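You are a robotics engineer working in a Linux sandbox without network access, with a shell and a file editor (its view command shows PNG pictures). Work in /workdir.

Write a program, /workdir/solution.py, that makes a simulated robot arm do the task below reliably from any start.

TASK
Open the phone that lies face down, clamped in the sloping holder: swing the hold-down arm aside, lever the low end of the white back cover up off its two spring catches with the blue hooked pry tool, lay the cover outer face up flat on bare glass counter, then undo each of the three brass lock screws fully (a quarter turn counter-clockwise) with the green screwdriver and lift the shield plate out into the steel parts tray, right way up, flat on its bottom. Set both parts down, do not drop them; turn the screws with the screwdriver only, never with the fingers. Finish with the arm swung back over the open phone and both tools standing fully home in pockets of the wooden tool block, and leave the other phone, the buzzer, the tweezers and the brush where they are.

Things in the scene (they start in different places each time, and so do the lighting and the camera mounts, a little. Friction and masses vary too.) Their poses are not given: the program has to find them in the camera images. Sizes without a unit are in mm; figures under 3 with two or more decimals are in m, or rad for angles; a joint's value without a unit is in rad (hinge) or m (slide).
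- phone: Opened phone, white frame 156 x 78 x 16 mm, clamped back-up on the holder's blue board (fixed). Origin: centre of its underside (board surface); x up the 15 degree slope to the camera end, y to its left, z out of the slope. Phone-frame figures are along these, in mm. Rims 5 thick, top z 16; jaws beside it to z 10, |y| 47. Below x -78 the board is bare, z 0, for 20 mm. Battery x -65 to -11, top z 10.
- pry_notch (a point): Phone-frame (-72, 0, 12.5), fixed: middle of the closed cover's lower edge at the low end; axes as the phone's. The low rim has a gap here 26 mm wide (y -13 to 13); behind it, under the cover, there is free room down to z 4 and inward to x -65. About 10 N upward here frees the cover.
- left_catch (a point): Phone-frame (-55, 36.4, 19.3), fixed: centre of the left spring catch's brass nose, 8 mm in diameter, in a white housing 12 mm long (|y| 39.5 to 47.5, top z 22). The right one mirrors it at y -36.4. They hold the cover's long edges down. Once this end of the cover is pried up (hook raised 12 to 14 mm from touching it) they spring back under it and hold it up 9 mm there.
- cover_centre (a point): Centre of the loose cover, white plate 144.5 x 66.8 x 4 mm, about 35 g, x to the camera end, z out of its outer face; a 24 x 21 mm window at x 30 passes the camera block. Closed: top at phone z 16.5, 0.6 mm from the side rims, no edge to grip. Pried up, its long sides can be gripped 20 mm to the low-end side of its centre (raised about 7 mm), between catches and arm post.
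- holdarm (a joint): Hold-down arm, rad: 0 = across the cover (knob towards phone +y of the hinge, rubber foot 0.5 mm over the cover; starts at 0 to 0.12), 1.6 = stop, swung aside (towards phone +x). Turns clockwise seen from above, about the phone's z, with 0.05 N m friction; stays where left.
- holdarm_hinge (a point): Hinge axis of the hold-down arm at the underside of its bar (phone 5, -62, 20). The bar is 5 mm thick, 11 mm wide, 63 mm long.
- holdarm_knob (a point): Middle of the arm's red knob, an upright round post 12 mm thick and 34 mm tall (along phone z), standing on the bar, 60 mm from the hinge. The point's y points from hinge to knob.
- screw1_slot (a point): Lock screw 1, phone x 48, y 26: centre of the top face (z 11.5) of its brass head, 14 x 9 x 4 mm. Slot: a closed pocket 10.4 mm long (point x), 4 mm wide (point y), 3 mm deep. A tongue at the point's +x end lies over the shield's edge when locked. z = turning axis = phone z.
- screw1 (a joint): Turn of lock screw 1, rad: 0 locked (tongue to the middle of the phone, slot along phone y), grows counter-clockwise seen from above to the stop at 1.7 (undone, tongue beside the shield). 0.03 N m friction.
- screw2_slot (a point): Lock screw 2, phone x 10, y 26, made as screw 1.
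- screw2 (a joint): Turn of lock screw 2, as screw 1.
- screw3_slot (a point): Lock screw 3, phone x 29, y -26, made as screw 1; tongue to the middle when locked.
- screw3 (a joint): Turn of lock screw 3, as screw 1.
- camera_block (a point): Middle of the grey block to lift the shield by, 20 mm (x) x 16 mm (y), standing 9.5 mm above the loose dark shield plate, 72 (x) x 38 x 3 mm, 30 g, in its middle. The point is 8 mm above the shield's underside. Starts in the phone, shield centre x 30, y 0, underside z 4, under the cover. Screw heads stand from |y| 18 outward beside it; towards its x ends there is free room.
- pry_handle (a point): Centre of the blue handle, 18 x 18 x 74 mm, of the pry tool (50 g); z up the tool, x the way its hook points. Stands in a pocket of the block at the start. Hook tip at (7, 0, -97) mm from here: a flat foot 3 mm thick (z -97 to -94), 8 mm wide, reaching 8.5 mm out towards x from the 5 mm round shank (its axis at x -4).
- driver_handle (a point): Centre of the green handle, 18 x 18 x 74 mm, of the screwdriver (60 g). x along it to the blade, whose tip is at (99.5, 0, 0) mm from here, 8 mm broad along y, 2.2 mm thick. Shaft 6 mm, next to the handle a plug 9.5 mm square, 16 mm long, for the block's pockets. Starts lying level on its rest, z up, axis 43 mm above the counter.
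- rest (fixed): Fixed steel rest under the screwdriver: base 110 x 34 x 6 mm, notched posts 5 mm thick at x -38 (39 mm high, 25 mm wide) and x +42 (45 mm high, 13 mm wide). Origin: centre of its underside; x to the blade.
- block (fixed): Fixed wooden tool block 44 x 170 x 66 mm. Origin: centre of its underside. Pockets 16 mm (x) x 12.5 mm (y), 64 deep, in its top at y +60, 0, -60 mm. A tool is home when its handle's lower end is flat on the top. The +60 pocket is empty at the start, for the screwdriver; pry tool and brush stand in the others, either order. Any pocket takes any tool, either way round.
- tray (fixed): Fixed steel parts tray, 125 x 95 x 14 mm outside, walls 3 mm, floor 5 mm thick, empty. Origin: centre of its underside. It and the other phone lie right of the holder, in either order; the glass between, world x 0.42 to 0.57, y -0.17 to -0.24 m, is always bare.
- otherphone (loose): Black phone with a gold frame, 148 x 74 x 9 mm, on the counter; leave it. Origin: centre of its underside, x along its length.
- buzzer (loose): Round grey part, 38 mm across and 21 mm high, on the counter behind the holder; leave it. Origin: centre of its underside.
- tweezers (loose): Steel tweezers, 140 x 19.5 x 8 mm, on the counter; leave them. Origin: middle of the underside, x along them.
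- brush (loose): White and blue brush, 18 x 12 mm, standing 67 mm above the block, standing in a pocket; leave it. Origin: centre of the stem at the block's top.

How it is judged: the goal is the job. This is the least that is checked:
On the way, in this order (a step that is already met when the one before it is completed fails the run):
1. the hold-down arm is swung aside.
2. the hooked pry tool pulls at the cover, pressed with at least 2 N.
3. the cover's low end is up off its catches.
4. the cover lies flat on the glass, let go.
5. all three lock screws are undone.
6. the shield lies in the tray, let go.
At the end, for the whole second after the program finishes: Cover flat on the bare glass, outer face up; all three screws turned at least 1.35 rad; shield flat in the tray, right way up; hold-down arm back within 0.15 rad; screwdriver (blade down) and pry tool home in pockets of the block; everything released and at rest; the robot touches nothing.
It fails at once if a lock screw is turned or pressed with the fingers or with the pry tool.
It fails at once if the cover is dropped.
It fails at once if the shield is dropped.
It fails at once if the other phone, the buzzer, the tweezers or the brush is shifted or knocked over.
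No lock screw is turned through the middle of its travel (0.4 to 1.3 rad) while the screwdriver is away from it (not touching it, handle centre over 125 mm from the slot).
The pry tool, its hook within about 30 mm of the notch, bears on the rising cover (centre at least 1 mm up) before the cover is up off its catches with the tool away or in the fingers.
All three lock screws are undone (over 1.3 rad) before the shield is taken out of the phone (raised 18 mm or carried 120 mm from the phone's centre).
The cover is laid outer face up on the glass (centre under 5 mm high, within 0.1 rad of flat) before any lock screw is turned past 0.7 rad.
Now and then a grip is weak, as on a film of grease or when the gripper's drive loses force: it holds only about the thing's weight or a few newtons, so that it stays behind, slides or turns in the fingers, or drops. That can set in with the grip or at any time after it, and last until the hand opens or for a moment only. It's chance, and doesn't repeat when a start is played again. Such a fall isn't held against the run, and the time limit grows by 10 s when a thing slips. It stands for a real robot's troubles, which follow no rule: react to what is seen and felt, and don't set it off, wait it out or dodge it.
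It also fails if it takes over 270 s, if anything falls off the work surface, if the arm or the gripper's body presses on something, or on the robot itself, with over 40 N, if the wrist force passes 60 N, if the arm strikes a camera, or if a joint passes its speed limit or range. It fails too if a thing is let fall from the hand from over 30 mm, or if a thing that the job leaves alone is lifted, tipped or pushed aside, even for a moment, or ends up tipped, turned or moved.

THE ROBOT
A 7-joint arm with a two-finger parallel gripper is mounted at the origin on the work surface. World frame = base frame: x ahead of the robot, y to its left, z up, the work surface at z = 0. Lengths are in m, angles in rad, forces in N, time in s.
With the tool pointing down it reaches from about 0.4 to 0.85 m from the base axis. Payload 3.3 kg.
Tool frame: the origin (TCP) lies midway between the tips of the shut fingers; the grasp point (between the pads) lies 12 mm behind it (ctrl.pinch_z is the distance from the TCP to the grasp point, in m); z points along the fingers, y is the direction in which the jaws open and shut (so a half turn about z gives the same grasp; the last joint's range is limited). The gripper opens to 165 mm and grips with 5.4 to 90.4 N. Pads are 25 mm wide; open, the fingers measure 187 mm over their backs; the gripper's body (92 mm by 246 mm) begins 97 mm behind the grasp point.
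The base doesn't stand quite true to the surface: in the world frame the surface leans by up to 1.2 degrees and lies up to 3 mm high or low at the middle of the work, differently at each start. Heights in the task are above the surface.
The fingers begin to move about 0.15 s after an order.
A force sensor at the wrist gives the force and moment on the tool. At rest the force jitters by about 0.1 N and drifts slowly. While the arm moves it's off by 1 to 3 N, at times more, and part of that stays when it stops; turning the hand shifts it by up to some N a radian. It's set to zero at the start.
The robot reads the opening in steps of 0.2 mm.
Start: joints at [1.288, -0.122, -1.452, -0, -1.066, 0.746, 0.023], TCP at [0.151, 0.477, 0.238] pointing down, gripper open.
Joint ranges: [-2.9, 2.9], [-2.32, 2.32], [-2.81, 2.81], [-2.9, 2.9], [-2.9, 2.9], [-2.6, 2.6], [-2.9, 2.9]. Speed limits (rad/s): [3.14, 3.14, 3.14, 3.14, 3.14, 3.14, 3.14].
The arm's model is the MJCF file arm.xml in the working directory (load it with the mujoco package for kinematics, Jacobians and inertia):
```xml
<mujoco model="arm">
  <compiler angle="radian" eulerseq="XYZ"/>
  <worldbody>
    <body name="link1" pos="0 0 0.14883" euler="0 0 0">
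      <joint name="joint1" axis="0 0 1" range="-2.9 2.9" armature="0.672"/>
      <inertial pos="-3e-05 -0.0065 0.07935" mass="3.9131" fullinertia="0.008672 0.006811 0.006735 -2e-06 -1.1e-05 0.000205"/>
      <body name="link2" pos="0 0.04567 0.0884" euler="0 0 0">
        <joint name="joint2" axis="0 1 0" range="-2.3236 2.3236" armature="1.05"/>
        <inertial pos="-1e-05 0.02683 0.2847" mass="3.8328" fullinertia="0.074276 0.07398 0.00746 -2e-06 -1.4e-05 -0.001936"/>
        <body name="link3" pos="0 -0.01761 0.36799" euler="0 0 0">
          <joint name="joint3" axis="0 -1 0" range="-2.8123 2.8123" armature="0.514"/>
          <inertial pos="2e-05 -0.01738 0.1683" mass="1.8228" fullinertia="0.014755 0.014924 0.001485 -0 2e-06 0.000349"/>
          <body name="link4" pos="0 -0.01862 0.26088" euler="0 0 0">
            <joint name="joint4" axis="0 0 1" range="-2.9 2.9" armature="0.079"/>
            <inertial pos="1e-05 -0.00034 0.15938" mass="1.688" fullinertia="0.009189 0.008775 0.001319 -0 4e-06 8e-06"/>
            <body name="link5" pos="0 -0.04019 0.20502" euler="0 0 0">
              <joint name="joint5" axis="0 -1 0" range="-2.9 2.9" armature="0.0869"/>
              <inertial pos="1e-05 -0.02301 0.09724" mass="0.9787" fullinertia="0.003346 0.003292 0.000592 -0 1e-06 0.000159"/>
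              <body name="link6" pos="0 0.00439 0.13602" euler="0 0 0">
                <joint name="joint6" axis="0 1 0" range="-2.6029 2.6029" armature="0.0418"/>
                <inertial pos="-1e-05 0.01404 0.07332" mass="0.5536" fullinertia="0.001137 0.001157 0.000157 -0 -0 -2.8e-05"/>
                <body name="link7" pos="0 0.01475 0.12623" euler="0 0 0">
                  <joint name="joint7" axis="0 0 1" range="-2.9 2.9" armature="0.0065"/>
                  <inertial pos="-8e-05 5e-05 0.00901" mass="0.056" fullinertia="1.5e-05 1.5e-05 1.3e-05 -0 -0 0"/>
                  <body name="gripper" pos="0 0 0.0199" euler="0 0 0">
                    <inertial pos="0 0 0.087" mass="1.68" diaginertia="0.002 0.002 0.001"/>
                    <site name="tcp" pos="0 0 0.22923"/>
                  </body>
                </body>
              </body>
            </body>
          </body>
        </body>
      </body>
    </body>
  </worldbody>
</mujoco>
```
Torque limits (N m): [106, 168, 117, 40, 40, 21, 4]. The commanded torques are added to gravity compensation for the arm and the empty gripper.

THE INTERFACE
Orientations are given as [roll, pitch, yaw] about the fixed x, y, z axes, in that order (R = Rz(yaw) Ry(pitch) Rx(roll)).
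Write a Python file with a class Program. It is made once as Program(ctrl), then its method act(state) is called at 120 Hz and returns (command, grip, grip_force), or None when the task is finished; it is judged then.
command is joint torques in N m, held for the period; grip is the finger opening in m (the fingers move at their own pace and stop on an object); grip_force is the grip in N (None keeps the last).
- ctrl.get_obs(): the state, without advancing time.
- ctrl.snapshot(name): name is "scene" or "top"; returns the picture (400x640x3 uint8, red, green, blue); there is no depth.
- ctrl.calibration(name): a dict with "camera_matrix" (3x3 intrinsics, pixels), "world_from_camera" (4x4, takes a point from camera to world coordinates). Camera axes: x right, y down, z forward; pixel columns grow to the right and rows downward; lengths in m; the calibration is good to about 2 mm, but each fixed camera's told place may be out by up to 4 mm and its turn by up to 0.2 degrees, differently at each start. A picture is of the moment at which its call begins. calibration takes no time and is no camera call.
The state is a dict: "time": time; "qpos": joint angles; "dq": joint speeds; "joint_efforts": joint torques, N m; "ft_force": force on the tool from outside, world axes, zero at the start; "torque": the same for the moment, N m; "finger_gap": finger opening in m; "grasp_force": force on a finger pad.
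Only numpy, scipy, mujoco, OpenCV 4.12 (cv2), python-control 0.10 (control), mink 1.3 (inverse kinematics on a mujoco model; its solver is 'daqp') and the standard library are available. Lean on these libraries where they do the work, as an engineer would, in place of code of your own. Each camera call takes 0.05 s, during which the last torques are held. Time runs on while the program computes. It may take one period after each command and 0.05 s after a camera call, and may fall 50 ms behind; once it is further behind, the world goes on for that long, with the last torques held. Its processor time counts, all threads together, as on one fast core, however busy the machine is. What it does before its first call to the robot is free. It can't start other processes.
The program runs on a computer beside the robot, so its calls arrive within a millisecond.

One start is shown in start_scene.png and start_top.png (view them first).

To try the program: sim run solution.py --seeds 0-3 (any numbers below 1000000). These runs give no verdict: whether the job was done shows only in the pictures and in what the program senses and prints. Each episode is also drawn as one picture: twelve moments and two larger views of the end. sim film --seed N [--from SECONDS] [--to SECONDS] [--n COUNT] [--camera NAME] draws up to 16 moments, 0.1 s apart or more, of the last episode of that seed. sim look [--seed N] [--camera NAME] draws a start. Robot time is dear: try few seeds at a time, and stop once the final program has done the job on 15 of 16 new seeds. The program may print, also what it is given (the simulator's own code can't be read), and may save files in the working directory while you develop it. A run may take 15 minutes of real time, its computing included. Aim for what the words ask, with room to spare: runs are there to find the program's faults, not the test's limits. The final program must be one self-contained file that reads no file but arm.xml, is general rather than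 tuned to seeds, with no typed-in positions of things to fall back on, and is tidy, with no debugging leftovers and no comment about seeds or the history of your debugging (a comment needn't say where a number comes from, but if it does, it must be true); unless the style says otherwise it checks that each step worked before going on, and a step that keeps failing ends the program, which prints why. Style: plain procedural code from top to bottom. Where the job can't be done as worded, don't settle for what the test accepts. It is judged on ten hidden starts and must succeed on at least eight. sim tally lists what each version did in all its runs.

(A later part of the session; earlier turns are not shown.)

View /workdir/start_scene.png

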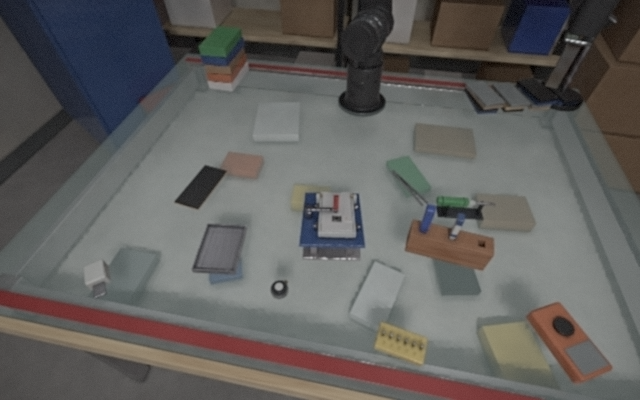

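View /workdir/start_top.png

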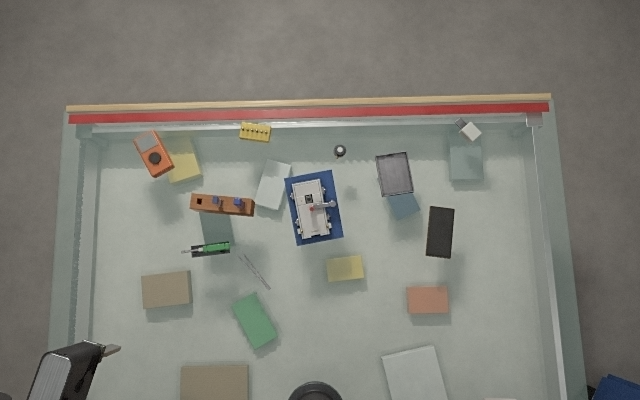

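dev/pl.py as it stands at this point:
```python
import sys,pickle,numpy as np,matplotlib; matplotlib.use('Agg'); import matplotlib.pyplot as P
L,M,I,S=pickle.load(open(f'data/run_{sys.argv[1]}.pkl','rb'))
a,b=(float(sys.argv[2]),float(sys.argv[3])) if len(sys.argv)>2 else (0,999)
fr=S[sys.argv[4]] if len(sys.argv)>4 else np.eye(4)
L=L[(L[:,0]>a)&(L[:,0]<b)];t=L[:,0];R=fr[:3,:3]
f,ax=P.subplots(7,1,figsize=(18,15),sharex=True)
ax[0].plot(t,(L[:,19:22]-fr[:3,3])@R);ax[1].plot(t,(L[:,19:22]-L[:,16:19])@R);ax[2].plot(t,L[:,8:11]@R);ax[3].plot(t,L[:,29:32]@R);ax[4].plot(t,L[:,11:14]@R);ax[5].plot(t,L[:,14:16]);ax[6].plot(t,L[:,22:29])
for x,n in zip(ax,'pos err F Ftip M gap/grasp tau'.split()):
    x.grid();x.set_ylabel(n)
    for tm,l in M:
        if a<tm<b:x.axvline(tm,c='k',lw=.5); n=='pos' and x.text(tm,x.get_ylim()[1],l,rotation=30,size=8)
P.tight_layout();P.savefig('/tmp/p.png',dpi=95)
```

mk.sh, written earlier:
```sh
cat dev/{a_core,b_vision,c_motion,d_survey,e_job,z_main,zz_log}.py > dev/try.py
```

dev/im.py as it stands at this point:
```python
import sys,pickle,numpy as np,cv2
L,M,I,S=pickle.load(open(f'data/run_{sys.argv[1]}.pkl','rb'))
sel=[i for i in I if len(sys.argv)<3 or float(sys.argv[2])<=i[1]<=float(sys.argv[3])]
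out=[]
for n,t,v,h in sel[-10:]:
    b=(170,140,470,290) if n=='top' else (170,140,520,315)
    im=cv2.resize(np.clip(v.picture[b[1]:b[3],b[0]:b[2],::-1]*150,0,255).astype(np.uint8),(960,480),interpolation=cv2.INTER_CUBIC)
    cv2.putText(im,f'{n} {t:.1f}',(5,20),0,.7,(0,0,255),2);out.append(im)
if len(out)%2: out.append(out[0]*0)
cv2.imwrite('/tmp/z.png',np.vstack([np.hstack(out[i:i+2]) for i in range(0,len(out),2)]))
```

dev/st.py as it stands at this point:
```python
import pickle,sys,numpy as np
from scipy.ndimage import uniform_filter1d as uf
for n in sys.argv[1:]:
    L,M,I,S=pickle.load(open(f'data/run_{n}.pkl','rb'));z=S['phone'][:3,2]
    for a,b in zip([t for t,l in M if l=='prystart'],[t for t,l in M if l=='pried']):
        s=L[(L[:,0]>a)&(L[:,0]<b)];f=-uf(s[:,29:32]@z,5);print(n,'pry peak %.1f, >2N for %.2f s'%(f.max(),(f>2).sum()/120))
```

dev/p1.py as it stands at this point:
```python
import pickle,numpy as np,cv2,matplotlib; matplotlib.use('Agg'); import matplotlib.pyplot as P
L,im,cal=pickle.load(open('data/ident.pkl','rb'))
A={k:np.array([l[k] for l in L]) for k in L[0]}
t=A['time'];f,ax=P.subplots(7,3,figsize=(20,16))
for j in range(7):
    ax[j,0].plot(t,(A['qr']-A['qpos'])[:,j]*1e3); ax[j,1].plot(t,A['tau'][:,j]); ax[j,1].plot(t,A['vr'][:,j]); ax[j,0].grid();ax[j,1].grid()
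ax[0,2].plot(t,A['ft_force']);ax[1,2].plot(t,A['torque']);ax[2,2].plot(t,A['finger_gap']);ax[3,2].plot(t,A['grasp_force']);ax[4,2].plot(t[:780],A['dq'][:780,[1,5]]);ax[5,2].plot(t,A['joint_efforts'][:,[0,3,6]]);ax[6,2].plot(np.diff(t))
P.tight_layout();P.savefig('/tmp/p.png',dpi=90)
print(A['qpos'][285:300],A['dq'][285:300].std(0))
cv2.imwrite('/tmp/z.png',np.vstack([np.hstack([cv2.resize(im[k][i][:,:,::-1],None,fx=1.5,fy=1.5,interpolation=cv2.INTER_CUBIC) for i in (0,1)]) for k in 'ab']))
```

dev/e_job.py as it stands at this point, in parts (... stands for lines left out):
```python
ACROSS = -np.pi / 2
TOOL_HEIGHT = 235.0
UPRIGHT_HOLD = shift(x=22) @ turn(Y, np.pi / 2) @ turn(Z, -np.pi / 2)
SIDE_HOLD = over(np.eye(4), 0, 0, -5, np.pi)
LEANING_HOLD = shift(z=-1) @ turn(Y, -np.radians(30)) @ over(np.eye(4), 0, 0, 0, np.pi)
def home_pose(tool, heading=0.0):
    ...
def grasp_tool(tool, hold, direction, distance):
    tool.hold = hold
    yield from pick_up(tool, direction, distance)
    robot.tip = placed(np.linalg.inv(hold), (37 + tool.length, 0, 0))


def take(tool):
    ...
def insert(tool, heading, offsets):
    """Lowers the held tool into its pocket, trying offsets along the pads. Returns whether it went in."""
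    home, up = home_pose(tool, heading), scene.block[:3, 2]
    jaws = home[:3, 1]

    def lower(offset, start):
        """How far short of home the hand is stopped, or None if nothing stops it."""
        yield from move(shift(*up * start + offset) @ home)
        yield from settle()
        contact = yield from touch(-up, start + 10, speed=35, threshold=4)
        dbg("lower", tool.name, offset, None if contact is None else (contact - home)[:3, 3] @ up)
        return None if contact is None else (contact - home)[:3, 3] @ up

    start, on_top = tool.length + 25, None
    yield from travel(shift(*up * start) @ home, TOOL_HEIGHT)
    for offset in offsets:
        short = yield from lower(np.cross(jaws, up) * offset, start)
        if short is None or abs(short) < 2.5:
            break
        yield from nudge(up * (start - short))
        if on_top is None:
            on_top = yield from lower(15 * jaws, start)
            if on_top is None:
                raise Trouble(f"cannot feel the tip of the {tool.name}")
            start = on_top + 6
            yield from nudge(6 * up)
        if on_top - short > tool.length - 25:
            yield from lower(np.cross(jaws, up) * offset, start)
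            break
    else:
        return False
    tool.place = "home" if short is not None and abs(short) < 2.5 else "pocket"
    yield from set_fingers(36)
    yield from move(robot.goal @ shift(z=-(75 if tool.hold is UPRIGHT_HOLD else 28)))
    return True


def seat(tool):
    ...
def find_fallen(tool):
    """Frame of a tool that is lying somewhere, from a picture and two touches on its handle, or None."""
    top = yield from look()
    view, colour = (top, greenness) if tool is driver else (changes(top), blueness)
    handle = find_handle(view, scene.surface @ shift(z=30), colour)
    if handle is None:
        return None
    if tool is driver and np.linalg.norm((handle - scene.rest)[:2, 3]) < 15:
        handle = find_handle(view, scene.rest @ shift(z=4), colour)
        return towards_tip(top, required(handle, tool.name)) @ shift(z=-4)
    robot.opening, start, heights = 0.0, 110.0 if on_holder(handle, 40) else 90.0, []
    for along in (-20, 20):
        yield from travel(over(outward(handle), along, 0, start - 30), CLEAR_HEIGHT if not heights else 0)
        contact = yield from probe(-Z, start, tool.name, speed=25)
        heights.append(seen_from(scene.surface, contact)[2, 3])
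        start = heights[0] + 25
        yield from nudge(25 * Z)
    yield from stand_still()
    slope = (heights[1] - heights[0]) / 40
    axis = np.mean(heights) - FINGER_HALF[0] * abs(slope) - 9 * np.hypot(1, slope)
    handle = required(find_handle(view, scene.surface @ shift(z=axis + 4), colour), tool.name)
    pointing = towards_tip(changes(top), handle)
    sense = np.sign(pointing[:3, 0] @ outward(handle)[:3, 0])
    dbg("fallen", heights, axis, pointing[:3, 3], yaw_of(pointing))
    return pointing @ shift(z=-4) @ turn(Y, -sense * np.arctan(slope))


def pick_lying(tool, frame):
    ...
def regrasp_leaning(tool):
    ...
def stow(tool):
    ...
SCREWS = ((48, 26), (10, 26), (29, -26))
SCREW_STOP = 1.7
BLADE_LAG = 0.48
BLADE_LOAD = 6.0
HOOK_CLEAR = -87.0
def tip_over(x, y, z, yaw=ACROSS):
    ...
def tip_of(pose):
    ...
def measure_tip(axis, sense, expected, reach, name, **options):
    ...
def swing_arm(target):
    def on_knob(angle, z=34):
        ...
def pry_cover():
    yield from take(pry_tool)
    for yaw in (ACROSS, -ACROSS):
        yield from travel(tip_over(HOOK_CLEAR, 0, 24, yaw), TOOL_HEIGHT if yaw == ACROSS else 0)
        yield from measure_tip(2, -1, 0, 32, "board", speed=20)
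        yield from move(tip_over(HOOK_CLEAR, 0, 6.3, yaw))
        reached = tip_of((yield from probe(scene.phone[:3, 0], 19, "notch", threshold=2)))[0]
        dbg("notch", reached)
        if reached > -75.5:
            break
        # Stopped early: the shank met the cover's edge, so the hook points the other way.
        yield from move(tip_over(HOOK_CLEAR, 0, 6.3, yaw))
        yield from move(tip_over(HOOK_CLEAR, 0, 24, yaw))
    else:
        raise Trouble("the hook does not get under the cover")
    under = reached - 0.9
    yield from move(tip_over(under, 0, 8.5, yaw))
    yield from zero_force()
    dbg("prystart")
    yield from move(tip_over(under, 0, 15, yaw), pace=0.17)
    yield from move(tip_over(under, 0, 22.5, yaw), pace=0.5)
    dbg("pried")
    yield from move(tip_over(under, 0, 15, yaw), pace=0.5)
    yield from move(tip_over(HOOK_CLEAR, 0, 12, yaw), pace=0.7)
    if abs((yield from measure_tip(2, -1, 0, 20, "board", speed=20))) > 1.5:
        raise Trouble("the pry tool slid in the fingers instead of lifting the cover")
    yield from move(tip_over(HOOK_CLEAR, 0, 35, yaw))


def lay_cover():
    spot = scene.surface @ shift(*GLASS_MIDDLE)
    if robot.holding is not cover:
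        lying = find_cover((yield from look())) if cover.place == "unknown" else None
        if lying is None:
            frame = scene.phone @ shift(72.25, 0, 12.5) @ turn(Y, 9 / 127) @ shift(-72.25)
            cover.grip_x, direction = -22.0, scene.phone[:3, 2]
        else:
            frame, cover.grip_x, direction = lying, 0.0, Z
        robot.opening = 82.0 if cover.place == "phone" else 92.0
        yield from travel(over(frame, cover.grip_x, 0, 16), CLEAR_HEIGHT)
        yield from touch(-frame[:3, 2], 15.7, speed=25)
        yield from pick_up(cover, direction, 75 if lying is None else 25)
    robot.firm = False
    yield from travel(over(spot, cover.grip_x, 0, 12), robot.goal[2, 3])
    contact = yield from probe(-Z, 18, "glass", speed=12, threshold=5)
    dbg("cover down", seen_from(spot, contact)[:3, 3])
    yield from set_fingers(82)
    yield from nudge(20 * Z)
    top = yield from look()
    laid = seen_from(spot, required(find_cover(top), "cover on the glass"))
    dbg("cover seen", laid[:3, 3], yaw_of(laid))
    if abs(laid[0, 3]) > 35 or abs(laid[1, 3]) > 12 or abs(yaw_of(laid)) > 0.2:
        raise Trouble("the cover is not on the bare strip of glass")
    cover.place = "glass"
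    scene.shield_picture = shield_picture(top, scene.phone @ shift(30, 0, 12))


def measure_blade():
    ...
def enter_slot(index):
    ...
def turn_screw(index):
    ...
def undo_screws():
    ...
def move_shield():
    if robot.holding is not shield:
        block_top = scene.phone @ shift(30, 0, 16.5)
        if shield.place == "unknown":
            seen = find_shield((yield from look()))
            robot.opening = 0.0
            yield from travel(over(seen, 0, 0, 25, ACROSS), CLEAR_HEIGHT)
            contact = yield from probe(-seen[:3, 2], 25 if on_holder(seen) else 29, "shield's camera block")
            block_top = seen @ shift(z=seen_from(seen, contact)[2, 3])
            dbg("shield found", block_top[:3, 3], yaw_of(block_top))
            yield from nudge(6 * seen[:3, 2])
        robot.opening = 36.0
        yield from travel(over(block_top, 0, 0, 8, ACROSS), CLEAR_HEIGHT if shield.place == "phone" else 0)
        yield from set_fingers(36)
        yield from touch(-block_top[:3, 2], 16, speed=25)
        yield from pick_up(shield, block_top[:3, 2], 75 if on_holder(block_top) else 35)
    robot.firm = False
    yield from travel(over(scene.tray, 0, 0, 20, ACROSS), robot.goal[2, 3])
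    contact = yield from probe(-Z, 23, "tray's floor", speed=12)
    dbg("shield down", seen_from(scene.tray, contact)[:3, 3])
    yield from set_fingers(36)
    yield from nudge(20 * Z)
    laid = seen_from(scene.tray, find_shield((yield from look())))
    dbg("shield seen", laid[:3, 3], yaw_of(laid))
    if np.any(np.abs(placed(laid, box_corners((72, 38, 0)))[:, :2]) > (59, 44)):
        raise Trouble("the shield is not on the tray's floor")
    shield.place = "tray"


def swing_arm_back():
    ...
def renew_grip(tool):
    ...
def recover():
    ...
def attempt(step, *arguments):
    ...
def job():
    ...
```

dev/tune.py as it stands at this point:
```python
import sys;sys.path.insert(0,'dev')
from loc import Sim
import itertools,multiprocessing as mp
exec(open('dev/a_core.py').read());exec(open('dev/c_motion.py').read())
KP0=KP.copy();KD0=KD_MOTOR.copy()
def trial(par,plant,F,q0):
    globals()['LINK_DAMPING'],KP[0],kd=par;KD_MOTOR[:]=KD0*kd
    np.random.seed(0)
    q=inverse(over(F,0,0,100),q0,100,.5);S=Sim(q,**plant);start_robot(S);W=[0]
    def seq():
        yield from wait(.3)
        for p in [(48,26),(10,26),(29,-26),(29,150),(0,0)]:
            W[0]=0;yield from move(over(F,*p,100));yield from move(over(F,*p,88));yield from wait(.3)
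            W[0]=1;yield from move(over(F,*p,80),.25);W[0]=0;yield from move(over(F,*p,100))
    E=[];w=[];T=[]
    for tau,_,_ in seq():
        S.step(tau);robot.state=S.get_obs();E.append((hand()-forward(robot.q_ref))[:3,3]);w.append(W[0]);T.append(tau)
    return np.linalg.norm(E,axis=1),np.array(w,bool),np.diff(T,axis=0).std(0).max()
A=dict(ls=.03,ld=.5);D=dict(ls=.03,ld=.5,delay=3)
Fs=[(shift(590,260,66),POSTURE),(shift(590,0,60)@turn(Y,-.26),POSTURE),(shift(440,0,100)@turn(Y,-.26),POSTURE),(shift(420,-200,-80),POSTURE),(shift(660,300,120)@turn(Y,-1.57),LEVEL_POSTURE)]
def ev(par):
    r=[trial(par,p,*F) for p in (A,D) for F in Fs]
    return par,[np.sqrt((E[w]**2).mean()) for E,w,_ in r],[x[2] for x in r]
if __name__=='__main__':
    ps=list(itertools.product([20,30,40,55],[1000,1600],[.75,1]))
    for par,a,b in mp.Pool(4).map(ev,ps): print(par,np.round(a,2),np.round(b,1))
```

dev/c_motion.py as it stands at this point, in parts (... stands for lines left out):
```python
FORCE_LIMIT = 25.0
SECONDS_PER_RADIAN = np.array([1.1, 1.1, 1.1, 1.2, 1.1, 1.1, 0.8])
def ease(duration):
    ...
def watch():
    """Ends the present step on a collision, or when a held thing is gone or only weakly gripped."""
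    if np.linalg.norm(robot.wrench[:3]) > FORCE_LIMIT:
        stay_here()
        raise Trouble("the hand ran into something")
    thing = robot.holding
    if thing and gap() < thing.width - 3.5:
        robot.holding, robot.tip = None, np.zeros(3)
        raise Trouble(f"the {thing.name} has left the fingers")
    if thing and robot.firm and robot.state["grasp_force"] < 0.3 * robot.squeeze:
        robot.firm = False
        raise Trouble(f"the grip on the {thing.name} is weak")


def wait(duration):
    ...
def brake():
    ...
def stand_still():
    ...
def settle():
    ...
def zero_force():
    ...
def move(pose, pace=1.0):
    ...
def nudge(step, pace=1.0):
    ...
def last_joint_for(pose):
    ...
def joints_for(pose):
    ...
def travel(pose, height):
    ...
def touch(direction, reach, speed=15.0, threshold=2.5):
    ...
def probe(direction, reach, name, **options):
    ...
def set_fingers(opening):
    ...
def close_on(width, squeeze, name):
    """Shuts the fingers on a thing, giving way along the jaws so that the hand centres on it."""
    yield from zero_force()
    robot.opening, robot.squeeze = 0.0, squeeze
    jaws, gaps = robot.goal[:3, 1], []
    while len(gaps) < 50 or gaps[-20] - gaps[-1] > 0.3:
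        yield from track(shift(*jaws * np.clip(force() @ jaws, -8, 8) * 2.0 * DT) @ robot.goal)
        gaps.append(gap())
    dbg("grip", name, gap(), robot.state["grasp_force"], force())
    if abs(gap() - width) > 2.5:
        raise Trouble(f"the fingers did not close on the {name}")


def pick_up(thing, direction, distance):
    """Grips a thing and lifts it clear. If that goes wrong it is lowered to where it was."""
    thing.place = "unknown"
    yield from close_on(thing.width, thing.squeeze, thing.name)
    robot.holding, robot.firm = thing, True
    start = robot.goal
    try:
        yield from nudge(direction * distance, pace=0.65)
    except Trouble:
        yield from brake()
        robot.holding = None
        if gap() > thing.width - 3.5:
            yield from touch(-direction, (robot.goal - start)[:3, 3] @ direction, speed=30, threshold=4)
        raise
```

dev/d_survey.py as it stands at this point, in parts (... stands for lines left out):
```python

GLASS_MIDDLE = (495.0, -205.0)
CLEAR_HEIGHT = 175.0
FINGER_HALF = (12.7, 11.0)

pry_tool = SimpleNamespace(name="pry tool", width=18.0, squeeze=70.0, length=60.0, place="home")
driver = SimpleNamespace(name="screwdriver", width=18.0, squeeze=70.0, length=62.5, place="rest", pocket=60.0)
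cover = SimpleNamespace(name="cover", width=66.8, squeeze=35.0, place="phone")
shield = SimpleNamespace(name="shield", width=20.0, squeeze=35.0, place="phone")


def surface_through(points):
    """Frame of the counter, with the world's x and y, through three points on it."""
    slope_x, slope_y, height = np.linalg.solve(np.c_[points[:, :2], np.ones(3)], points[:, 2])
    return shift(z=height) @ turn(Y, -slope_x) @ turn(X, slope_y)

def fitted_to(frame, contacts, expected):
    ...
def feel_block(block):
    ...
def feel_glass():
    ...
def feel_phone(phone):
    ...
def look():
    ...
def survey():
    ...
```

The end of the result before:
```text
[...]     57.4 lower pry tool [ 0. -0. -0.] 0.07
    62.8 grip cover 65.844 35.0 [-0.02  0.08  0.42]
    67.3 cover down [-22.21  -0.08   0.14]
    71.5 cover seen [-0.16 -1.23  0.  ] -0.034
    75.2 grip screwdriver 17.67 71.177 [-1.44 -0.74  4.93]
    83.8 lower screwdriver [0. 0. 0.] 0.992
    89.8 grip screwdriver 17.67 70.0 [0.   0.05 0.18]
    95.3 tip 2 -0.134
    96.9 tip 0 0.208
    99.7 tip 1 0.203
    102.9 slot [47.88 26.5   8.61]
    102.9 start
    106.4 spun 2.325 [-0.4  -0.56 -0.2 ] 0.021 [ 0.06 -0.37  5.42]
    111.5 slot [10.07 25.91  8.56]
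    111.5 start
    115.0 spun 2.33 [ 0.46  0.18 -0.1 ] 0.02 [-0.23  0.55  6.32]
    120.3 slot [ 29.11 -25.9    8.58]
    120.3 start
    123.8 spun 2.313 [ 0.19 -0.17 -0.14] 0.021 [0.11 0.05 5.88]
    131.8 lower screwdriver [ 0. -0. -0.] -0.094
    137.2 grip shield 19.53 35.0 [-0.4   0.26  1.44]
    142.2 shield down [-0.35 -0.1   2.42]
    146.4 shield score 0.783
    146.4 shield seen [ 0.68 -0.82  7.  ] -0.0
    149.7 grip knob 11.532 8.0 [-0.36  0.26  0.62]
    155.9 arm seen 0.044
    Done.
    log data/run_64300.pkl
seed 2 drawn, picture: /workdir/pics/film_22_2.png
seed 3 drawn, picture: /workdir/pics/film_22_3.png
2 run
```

```bash
cd /workdir; python dev/st.py 81798 64300; sed -i 's/b=(170,140,470,290)/b=(120,140,470,315)/' dev/im.py; python - <<'E'
import pickle,numpy as np
np.set_printoptions(precision=2,suppress=True,linewidth=200)
L,M,I,S=pickle.load(open('data/run_81798.pkl','rb'))
for a,b in ((38.3,40.3),(93.6,95.2)):
  s=L[(L[:,0]>a)&(L[:,0]<b)];print(s[::8][:,[0,14,15,21,10]])
E
python dev/im.py 81798 89 98
```

View /tmp/z.png

```text
81798 pry peak 3.0, >2N for 0.17 s
64300 pry peak 2.5, >2N for 0.16 s
[[ 38.31  18.04   4.12 103.28  -0.08]
 [ 38.38  18.04   4.12 101.9   -0.09]
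 [ 38.44  18.04   4.12  99.83  -0.42]
 [ 38.51  18.04   4.12  97.69  -1.  ]
 [ 38.58  18.04   4.12  95.55  -0.27]
 [ 38.64  18.04   4.12  93.43  -0.65]
 [ 38.71  18.04   4.12  91.37  -0.04]
 [ 38.77  18.04   4.12  89.34  -0.57]
 [ 38.84  18.04   4.12  87.35  -0.97]
 [ 38.91  18.04   4.12  85.82  -0.43]
 [ 38.98  18.04   4.12  84.91  -0.75]
 [ 39.04  18.04   4.12  84.8   -0.87]
 [ 39.11  18.04   4.12  84.79  -0.54]
 [ 39.17  18.04   4.12  84.79  -0.56]
 [ 39.24  18.04   4.12  84.78  -0.49]
 [ 39.31  18.04   4.12  84.79  -0.39]
 [ 39.38  26.78   0.    84.78  -0.55]
 [ 39.44  32.18   0.    84.78  -0.79]
 [ 39.51  33.67   0.    84.78  -0.83]
 [ 39.58  33.85   0.    84.79  -0.76]
 [ 39.64  34.04   0.    84.78  -0.75]
 [ 39.71  34.04   0.    84.81  -1.6 ]
 [ 39.77  34.04   0.    86.59  -2.04]
 [ 39.84  34.04   0.    91.69  -1.62]
 [ 39.91  34.04   0.    98.78  -0.36]
 [ 39.98  34.04   0.   105.69  -0.21]
 [ 40.04  34.04   0.   110.55   0.67]
 [ 40.11  34.04   0.   112.47  -0.21]
 [ 40.17  34.04   0.   112.48  -1.55]
 [ 40.24  34.04   0.   113.74  -1.69]]
[[93.61 17.67 71.62 42.21  4.82]
 [93.67 17.86 41.62 42.22  4.84]
 [93.74 17.86 15.62 42.31  2.39]
 [93.81 17.86 14.66 42.3   2.54]
 [93.88 17.86 14.59 42.29  2.47]
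 [93.94 17.86 15.45 42.15  6.18]
 [94.01 17.86 14.71 42.13  6.8 ]
 [94.08 17.86 14.48 42.14  6.7 ]
 [94.14 17.86 14.34 42.14  6.59]
 [94.21 17.86 14.41 42.14  6.39]
 [94.28 18.23  3.49 42.14  6.2 ]
 [94.34 27.71  0.   42.02  0.22]
 [94.41 32.36  0.   41.86 -1.02]
 [94.47 33.48  0.   41.86  0.24]
 [94.54 33.85  0.   41.83 -0.12]
 [94.61 33.85  0.   41.87 -1.52]
 [94.67 33.85  0.   41.83 -1.37]
 [94.74 33.85  0.   43.74 -1.98]
 [94.81 33.85  0.   49.22 -2.27]
 [94.88 33.85  0.   56.51 -1.05]
 [94.94 33.85  0.   63.38  1.37]
 [95.01 33.85  0.   67.96  1.05]
 [95.08 33.85  0.   69.64  0.01]
 [95.14 33.85  0.   69.64 -1.74]]
```

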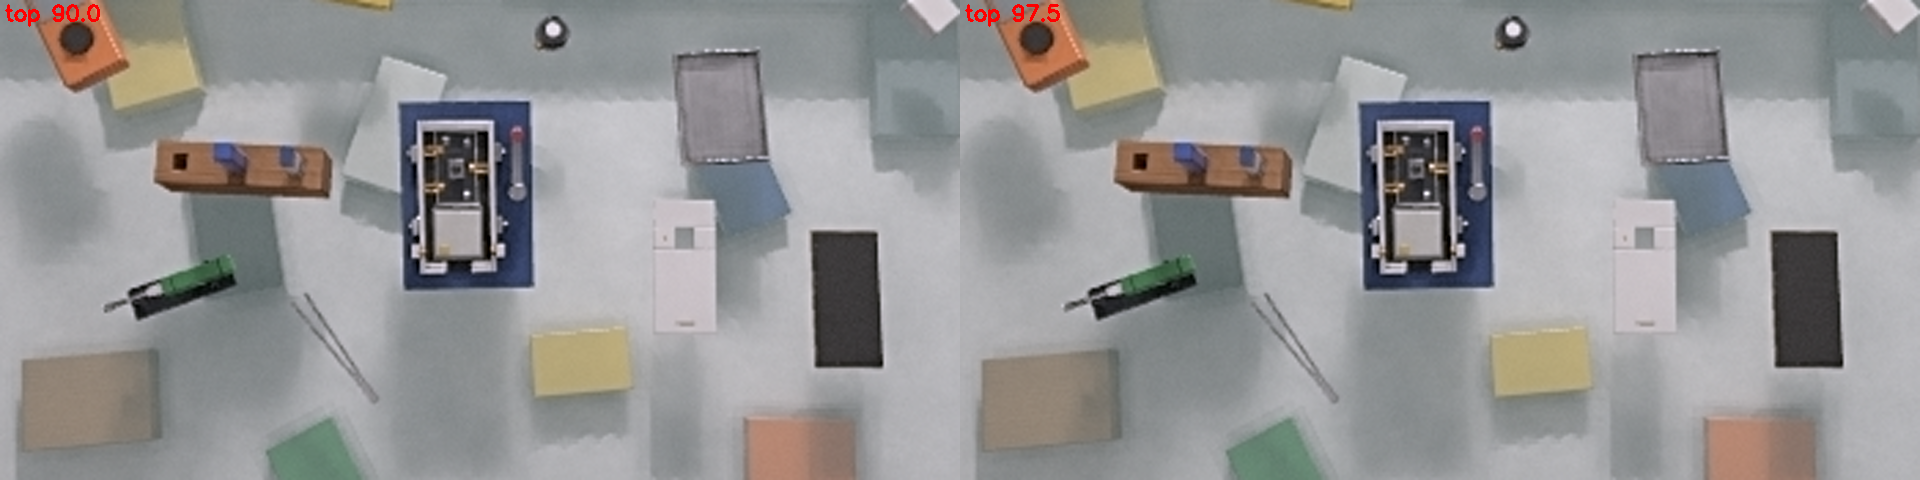

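```bash
cd /workdir; python - <<'E'
import pickle,sys,numpy as np,matplotlib; matplotlib.use('Agg'); import matplotlib.pyplot as P
from scipy.ndimage import uniform_filter1d as uf
f,ax=P.subplots(3,3,figsize=(18,12))
for c,n in enumerate((81798,64300)):
    L,M,I,S=pickle.load(open(f'data/run_{n}.pkl','rb'));ph=S['phone'];R=ph[:3,:3]
    a=[t for t,l in M if l=='prystart'][0];b=[t for t,l in M if l=='pried'][0]
    s=L[(L[:,0]>a-1.2)&(L[:,0]<b+.5)];p=(s[:,19:22]-ph[:3,3])@R
    ax[0,c].plot(s[:,0],uf(s[:,8:11]@R,5,axis=0));ax[0,c].plot(s[:,0],(p[:,2]-75.2-6)/2,'k');ax[1,c].plot(s[:,0],s[:,29:32]@R)
st=[t for t,l in M if l=='start'];en=[t for t,l in M if l=='spun']
for c,(a,b) in enumerate(zip(st,en)):
    s=L[(L[:,0]>a)&(L[:,0]<b)];ax[2,c].plot(s[0,7]-s[:,7],-uf(s[:,11:14]@R[:,2],10))
for a in ax.ravel():a.grid()
P.tight_layout();P.savefig('/tmp/p.png',dpi=85)
E
```

View /tmp/p.png

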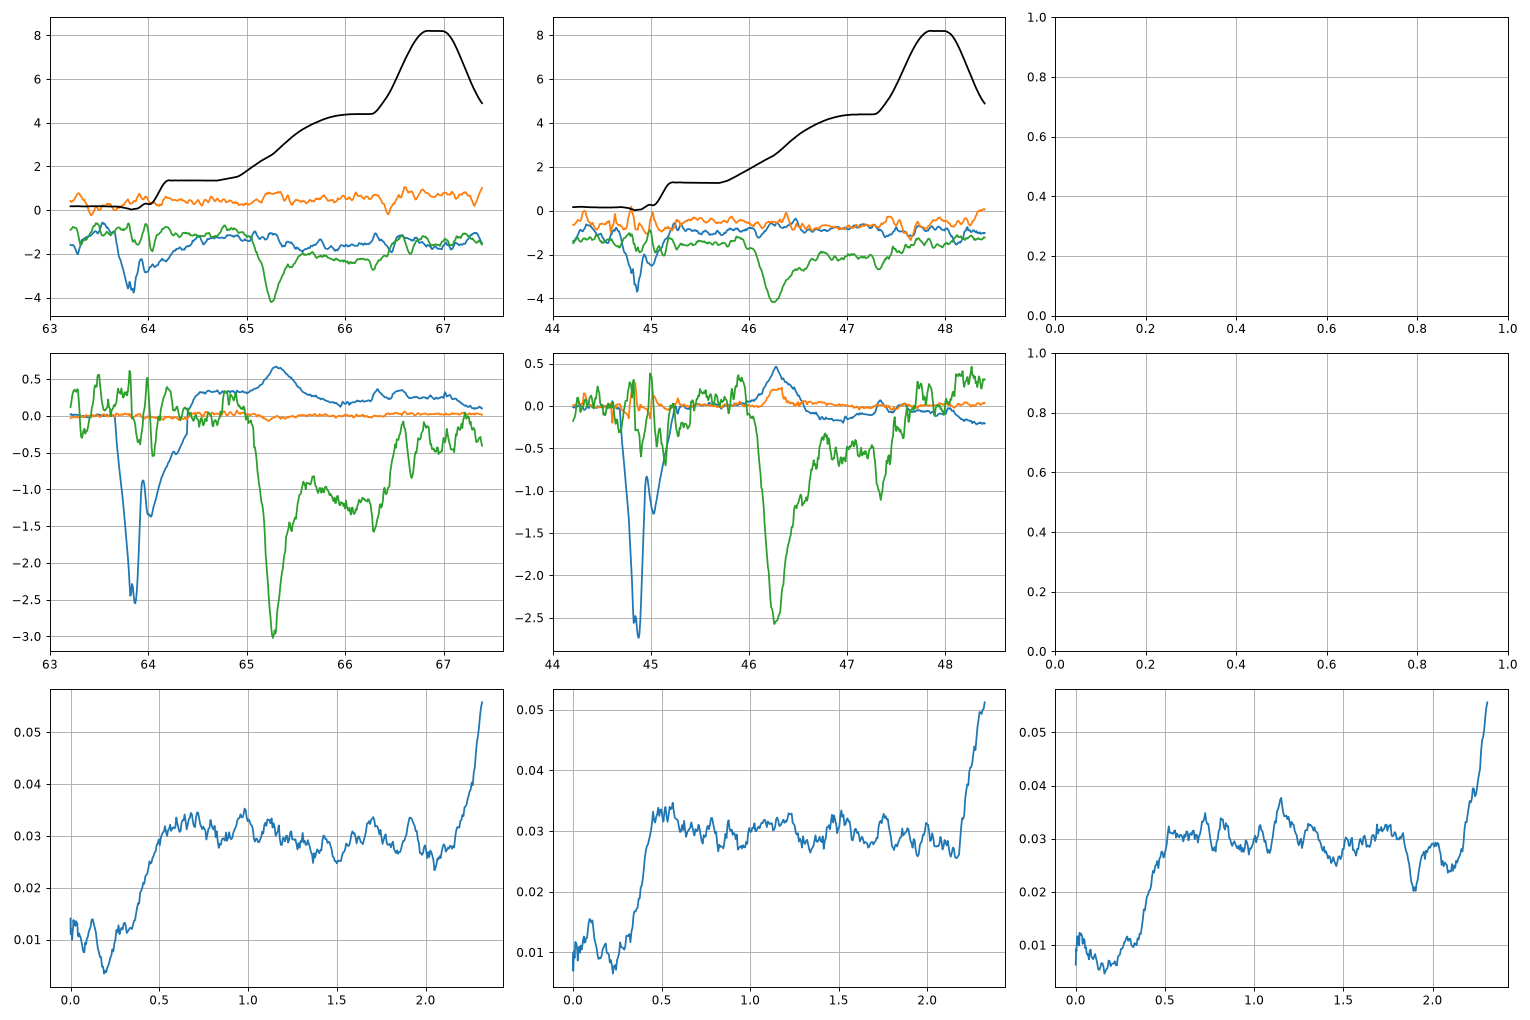

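```bash
cd /workdir; python - <<'E'
s=open('dev/e_job.py').read()
s=s.replace('find_handle(view, scene.rest @ shift(z=4), colour)','find_handle(view, scene.surface @ shift(z=47), colour)')
s=s.replace('''    under = reached - 0.9
    yield from move(tip_over(under, 0, 8.5, yaw))
    yield from zero_force()
    dbg("prystart")
    yield from move(tip_over(under, 0, 15, yaw), pace=0.17)
    yield from move(tip_over(under, 0, 22.5, yaw), pace=0.5)
''','''    # Once the foot is above the battery the hook can go right home, its shank against the cover's edge.
    yield from move(tip_over(reached - 0.9, 0, 10.6, yaw), pace=0.35)
    dbg("prystart")
    under = tip_of((yield from probe(scene.phone[:3, 0], 9, "cover's edge", speed=8, threshold=4)))[0]
    dbg("under", under)
    yield from move(tip_over(under, 0, 22.5, yaw), pace=0.25)
''').replace('tip_over(under, 0, 15, yaw), pace=0.5','tip_over(under - 2, 0, 15, yaw), pace=0.5')
open('dev/e_job.py','w').write(s)
s=open('dev/c_motion.py').read()
s=s.replace('< 0.3 * robot.squeeze','< 0.6 * robot.squeeze')
s=s.replace('''    thing.place = "unknown"
    yield from close_on''','''    place, thing.place = thing.place, "unknown"
    yield from close_on''').replace('''            yield from touch(-direction, (robot.goal - start)[:3, 3] @ direction, speed=30, threshold=4)
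''','''            risen = (robot.goal - start)[:3, 3] @ direction
            yield from touch(-direction, risen, speed=30, threshold=4)
            thing.place = place if risen < 3 else "unknown"
''')
open('dev/c_motion.py','w').write(s)
E
cat > dev/zzz_inject.py <<'E'

_P2=Program
class Program(_P2):
    n={};was=None;t0=0;until=-1
    def act(s,st):
        r=_P2.act(s,st);t=st['time'];h=robot.holding
        if h is not None and s.was is None and robot.firm: s.n[h.name]=s.n.get(h.name,0)+1;s.t0=t
        s.was=h
        for f in list(FAULTS):
            if h is not None and h.name==f[0] and s.n[h.name]==f[1] and (f[2]() if callable(f[2]) else t-s.t0>f[2]):
                FAULTS.remove(f);s.until=t+.45;s.w=h.width+.8;dbg('INJECT',h.name,hand()[:3,3])
        if r is not None and t<s.until: r=(r[0],max(r[1],s.w/1000),r[2])
        return r
E
cat > dev/inj.sh <<'E'
bash dev/mk.sh; echo "FAULTS=[$2]" >> dev/try.py; cat dev/zzz_inject.py >> dev/try.py; [ -n "$3" ] && sed -i "$3" dev/try.py; sim run dev/try.py --seeds $1
E
bash dev/inj.sh 4 "('pry tool',1,2.5),('cover',1,0.6)"
```

```text
seed 4: ran (171.04 s, 0.13 s of it while the program computed)
  peaks (forces smoothed over 0.04 s; joint_speed as a share of its limit): {'wrist_N': 35.1, 'joint_speed': 0.69}
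  printed:
    26.3 survey [ -1.16  -0.35  99.99 972.47] [ 1.93  1.87 -0.03] [ 0.84 -0.98 -0.38] 51.853 0.009 0.0
    30.3 grip knob 11.532 8.0 [-0.04  0.03  0.13]
    37.3 grip pry tool 17.67 70.0 [0.03 0.07 1.02]
    39.8 INJECT pry tool [495.72  99.21 235.17]
    40 s, pry_cover: the grip on the pry tool is weak
    40 s, pry_cover: the pry tool has left the fingers
    51.5 fallen [np.float64(17.858784183733512), np.float64(17.848032526133657)] 8.85 [343.03  97.79  18.24] -1.099
    57.6 grip pry tool 17.67 69.99 [-0.    0.01  1.37]
    65.6 grip pry tool 17.484 69.994 [ 0.16 -0.06  0.21]
    71.3 lower pry tool [ 0.  0. -0.] 64.525
    73.7 lower pry tool [-2.11 14.85 -0.03] 64.747
    81.2 lower pry tool [ 0. -0.  0.] 4.787
    84.4 lower pry tool [14.85  2.11 -0.18] 64.803
    87.6 lower pry tool [ 0. -0.  0.] 4.804
    92.8 grip pry tool 18.042 7.994 [-0.07 -0.02 -0.48]
    97.3 grip pry tool 18.042 7.999 [ 0.   -0.    0.57]
    101.2 seat 73.877
    103.7 grip pry tool 17.67 70.0 [-0.01  0.07  0.79]
    109.0 tip 2 0.078
    110.9 notch -71.666
    111.7 prystart
    112.8 under -69.184
    114.3 pried
    116.6 tip 2 0.009
    123.0 lower pry tool [ 0. -0.  0.] 0.004
    128.9 grip cover 37.2 34.194 [-6.09 14.07 16.13]
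    129 s, lay_cover: the fingers did not close on the cover
    136.9 grip cover 31.806 33.666 [-3.33 18.4  14.42]
    137 s, lay_cover: the fingers did not close on the cover
    145.1 grip cover 34.782 34.139 [-2.75 15.39 16.13]
    145 s, lay_cover: the fingers did not close on the cover
    153.2 grip cover 34.224 33.685 [-2.17 15.97 15.74]
    153 s, lay_cover: the fingers did not close on the cover
    161.2 grip cover 35.898 34.058 [-1.4  15.15 16.38]
    161 s, lay_cover: the fingers did not close on the cover
    169.4 grip cover 35.154 34.289 [-1.36 14.81 16.51]
    169 s, lay_cover: the fingers did not close on the cover
    Giving up, lay_cover keeps failing: the fingers did not close on the cover
    log data/run_90153.pkl
seed 4 drawn, picture: /workdir/pics/film_23_4.png
1 run
```

```bash
cd /workdir; python dev/im.py 90153 40 135;  python dev/pl.py 90153 109 131 phone
```

View /tmp/z.png

View /tmp/p.png

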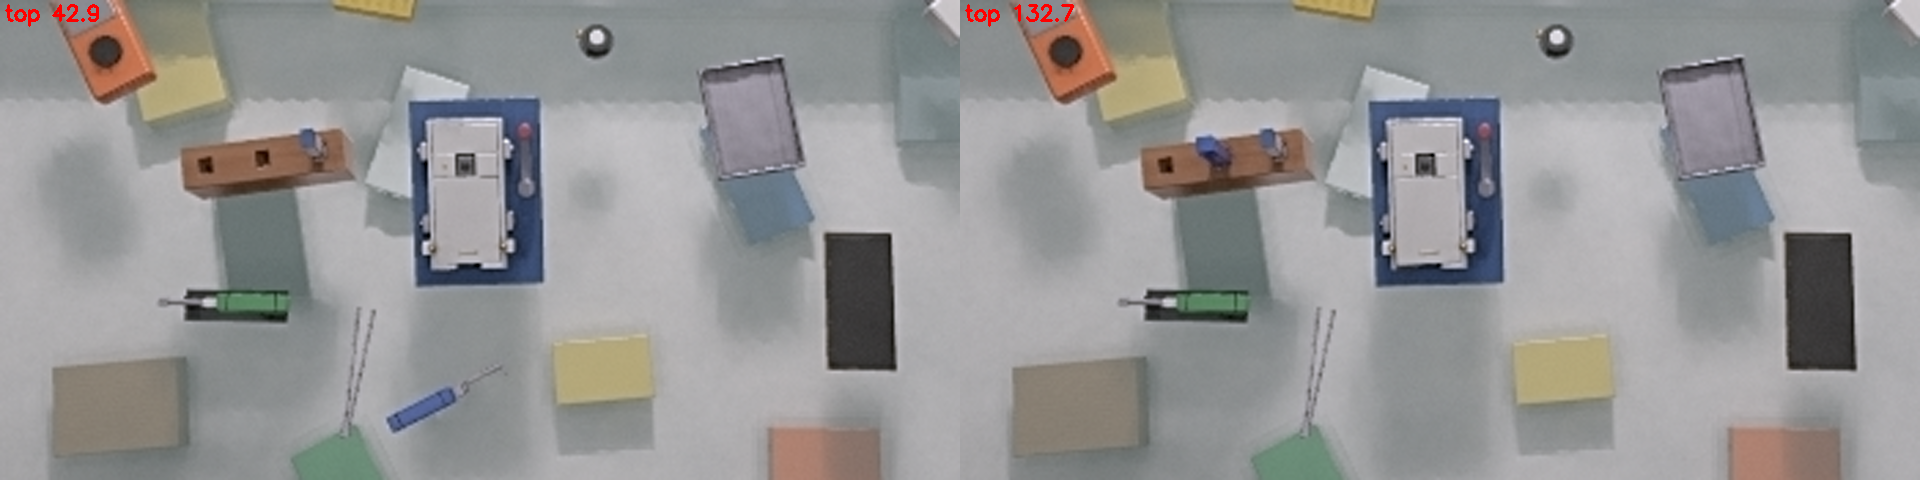

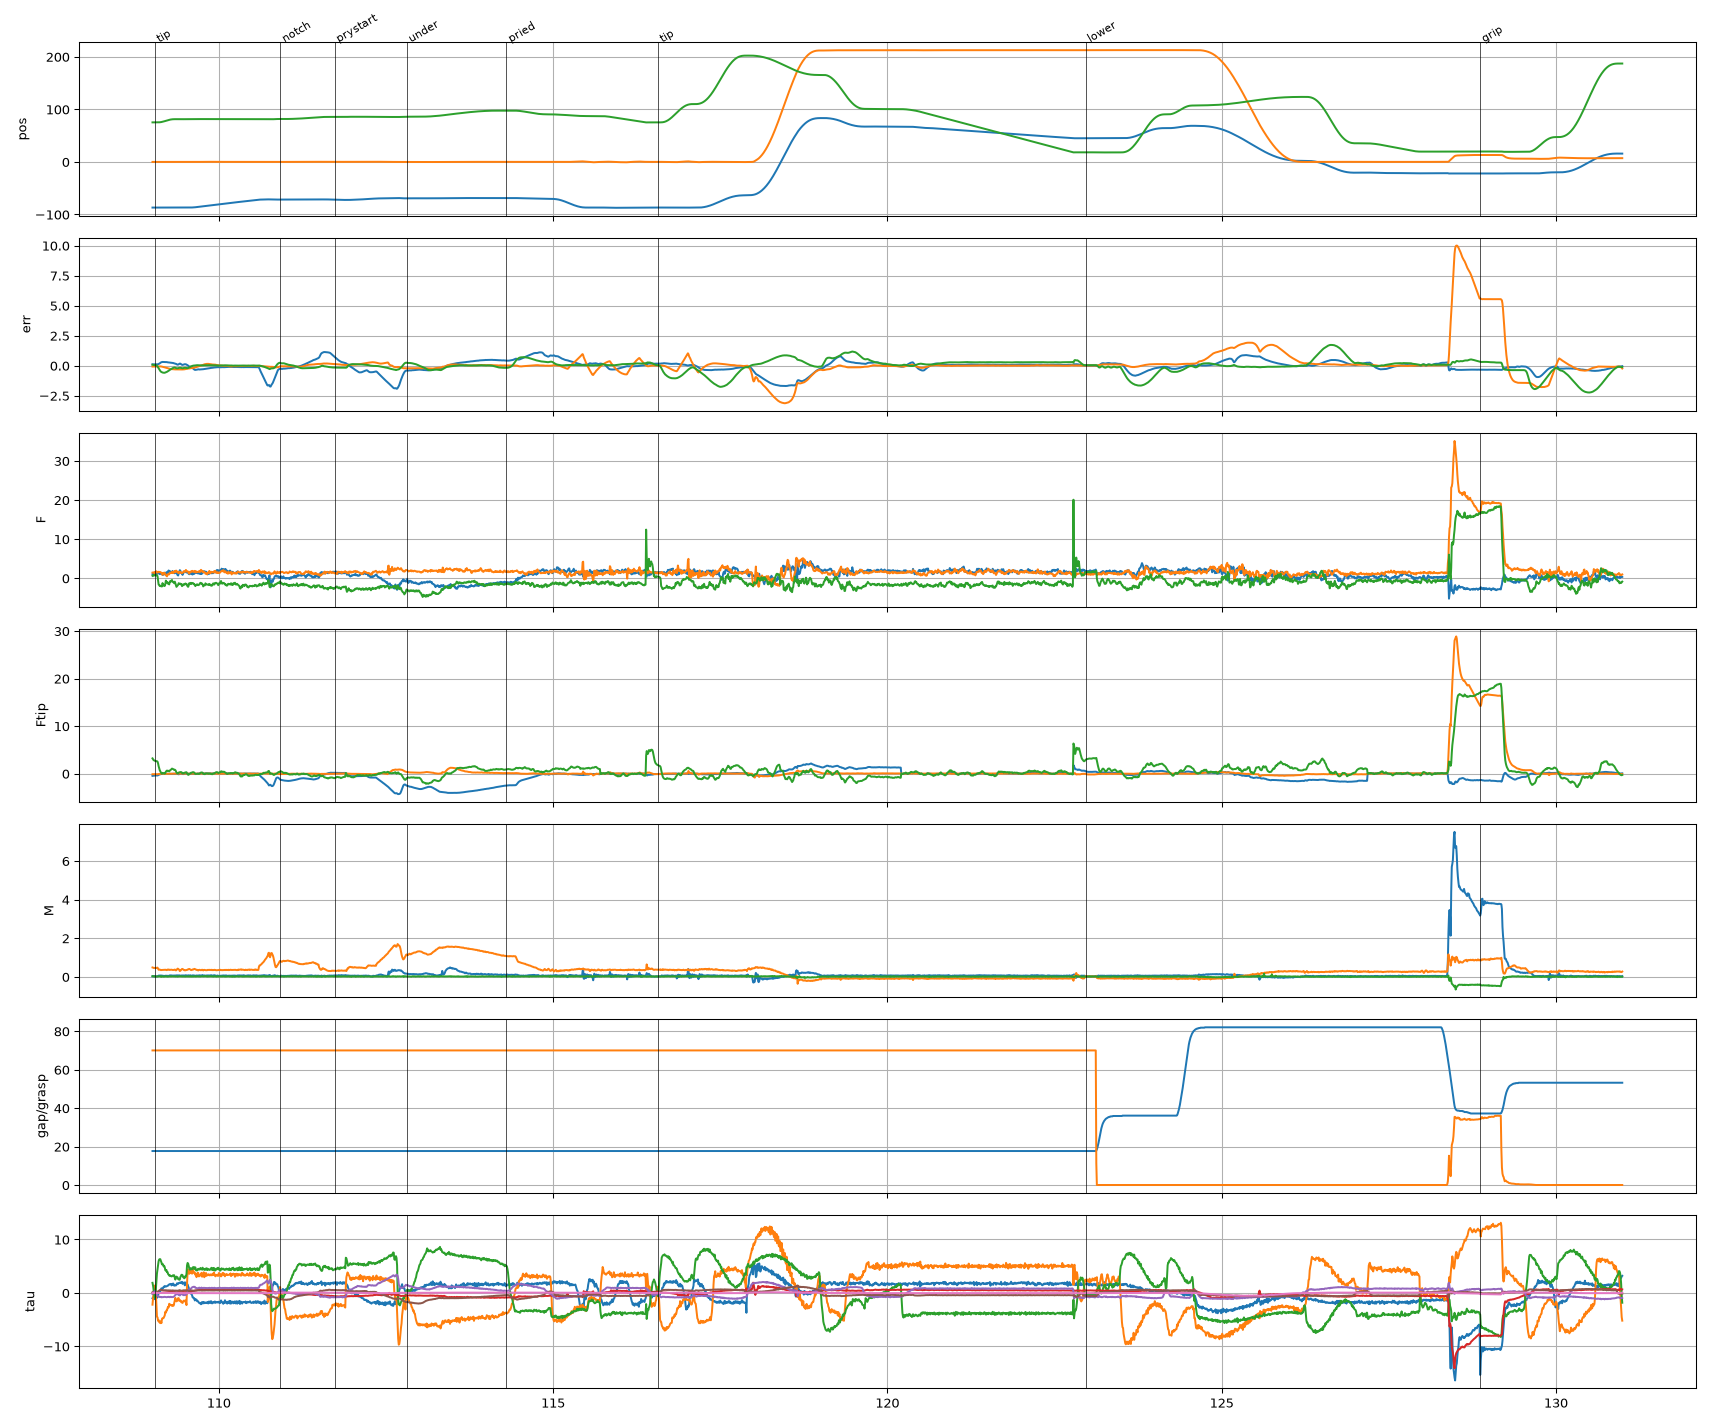

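```bash
cd /workdir; python - <<'E'
s=open('dev/e_job.py').read()
a=s.index("    # Once the foot is above");b=s.index('    dbg("pried")')
s=s[:a]+'''    # With the foot above the battery and pulling, the shank can feel that the cover's edge is on the hook.
    # It is eased off again, as it would drag the cover down past the catches afterwards.
    under = reached - 0.9
    yield from move(tip_over(under, 0, 8.5, yaw))
    yield from zero_force()
    dbg("prystart")
    yield from move(tip_over(under, 0, 10.6, yaw), pace=0.4)
    edge = yield from probe(scene.phone[:3, 0], 9, "cover's edge", speed=8, threshold=4)
    dbg("under", tip_of(edge))
    yield from move(tip_over(under, 0, 10.6, yaw), pace=0.6)
    yield from move(tip_over(under, 0, 22.5, yaw), pace=0.25)
'''+s[b:]
s=s.replace('tip_over(under - 2, 0, 15, yaw)','tip_over(under, 0, 15, yaw)')
s=s.replace('''    yield from move(tip_over(HOOK_CLEAR, 0, 35, yaw))
''','''    cover.place = "raised"
    yield from move(tip_over(HOOK_CLEAR, 0, 35, yaw))
''')
s=s.replace('''    if robot.holding is not cover:
        lying''','''    if cover.place == "closed":
        yield from pry_cover()
    yield from stow(pry_tool)
    if robot.holding is not cover:
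        lying''').replace('82.0 if cover.place == "phone" else 92.0','82.0 if cover.place == "raised" else 92.0')
s=s.replace('''        yield from pick_up(cover, direction, 75 if lying is None else 25)
''','''        cover.place = "closed" if lying is None else "unknown"
        yield from close_on(cover.width, cover.squeeze, cover.name)
        cover.place = "raised" if lying is None else "unknown"
        yield from lift(cover, direction, 75 if lying is None else 25)
''')
s=s.replace('''    tool.hold = hold
    yield from pick_up(tool, direction, distance)
''','''    place, tool.place, tool.hold = tool.place, "unknown", hold
    yield from close_on(tool.width, tool.squeeze, tool.name)
    tool.place = place
    yield from lift(tool, direction, distance)
''')
s=s.replace('''        yield from pick_up(shield, block_top''','''        shield.place = "unknown"
        yield from close_on(shield.width, shield.squeeze, shield.name)
        yield from lift(shield, block_top''')
s=s.replace('''    start, on_top = tool.length + 25, None
''','''    start, on_top, place = tool.length + 25, None, "pocket"
''').replace('''        if short is None or abs(short) < 2.5:
            break
''','''        if short is None or abs(short) < 2.5:
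            place = "pocket" if short is None else "home"
            break
''').replace('''    tool.place = "home" if short is not None and abs(short) < 2.5 else "pocket"
''','''    tool.place = place
''').replace('''            yield from lower(np.cross(jaws, up) * offset, start)
            break''','''            short = yield from lower(np.cross(jaws, up) * offset, start)
            place = "home" if short is not None and abs(on_top - short - tool.length) < 1 else "pocket"
            break''').replace('start, on_top, place = tool.length + 25, None, "pocket"','start, on_top = tool.length + 25, None')
open('dev/e_job.py','w').write(s)
s=open('dev/d_survey.py').read().replace('squeeze=35.0, place="phone")\nshield','squeeze=35.0, place="closed")\nshield');open('dev/d_survey.py','w').write(s)
s=open('dev/c_motion.py').read()
s=s.replace('''def pick_up(thing, direction, distance):
    """Grips a thing and lifts it clear. If that goes wrong it is lowered to where it was."""''','''def lift(thing, direction, distance):
    """Lifts a gripped thing clear. If that goes wrong it is lowered to where it was."""''').replace('''    yield from close_on(thing.width, thing.squeeze, thing.name)
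''','').replace('''        gaps.append(gap())
''','''        watch()
        gaps.append(gap())
''')
open('dev/c_motion.py','w').write(s)
E
bash dev/inj.sh 4 "('cover',1,0.6),('screwdriver',1,3.0),('shield',1,1.6)"
```

```text
seed 4: ran (143.02 s, 0.15 s of it while the program computed)
  peaks (forces smoothed over 0.04 s; joint_speed as a share of its limit): {'wrist_N': 25.02, 'joint_speed': 0.67}
  printed:
    26.4 survey [ -1.16  -0.35  99.99 972.47] [ 1.93  1.87 -0.03] [ 0.84 -0.98 -0.38] 51.851 0.009 0.0
    30.3 grip knob 11.532 8.0 [-0.03  0.03  0.17]
    37.3 grip pry tool 17.67 70.0 [0.01 0.03 1.51]
    42.7 tip 2 0.065
    44.6 notch -71.689
    45.0 prystart
    46.7 under [-69.18  -0.2   10.27]
    48.6 pried
    50.9 tip 2 0.012
    57.3 lower pry tool [ 0. -0.  0.] 0.001
    62.9 grip cover 65.844 34.99 [-0.13  0.06  0.42]
    63.5 INJECT cover [532.01  47.25 111.35]
    66 s, lay_cover: the grip on the cover is weak
    74 s, lay_cover: the hand ran into something
    78.3 grip pry tool 17.67 70.0 [0.03 0.01 0.99]
    82.7 tip 2 19.784
    84 s, lay_cover: did not feel the notch
    86.4 grip pry tool 17.67 69.875 [-0.02 -0.05 -0.03]
    93.7 lower pry tool [ 0. -0.  0.] -0.169
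    97.3 grip pry tool 17.67 70.0 [ 0.02 -0.    0.69]
    101.6 tip 2 19.854
    103 s, lay_cover: did not feel the notch
    105.3 grip pry tool 17.67 69.877 [ 0.11 -0.   -0.49]
    112.6 lower pry tool [ 0. -0.  0.] -0.178
    116.2 grip pry tool 17.67 70.0 [0.05 0.08 1.59]
    120.6 tip 2 19.895
    122 s, lay_cover: did not feel the notch
    124.3 grip pry tool 17.67 69.872 [-0.05 -0.03 -0.03]
    131.6 lower pry tool [ 0. -0.  0.] -0.103
    135.2 grip pry tool 17.67 70.0 [0.   0.01 1.56]
    139.5 tip 2 19.801
    141 s, lay_cover: did not feel the notch
    Giving up, lay_cover keeps failing: did not feel the notch
    log data/run_90153.pkl
seed 4 drawn, picture: /workdir/pics/film_24_4.png
1 run
```

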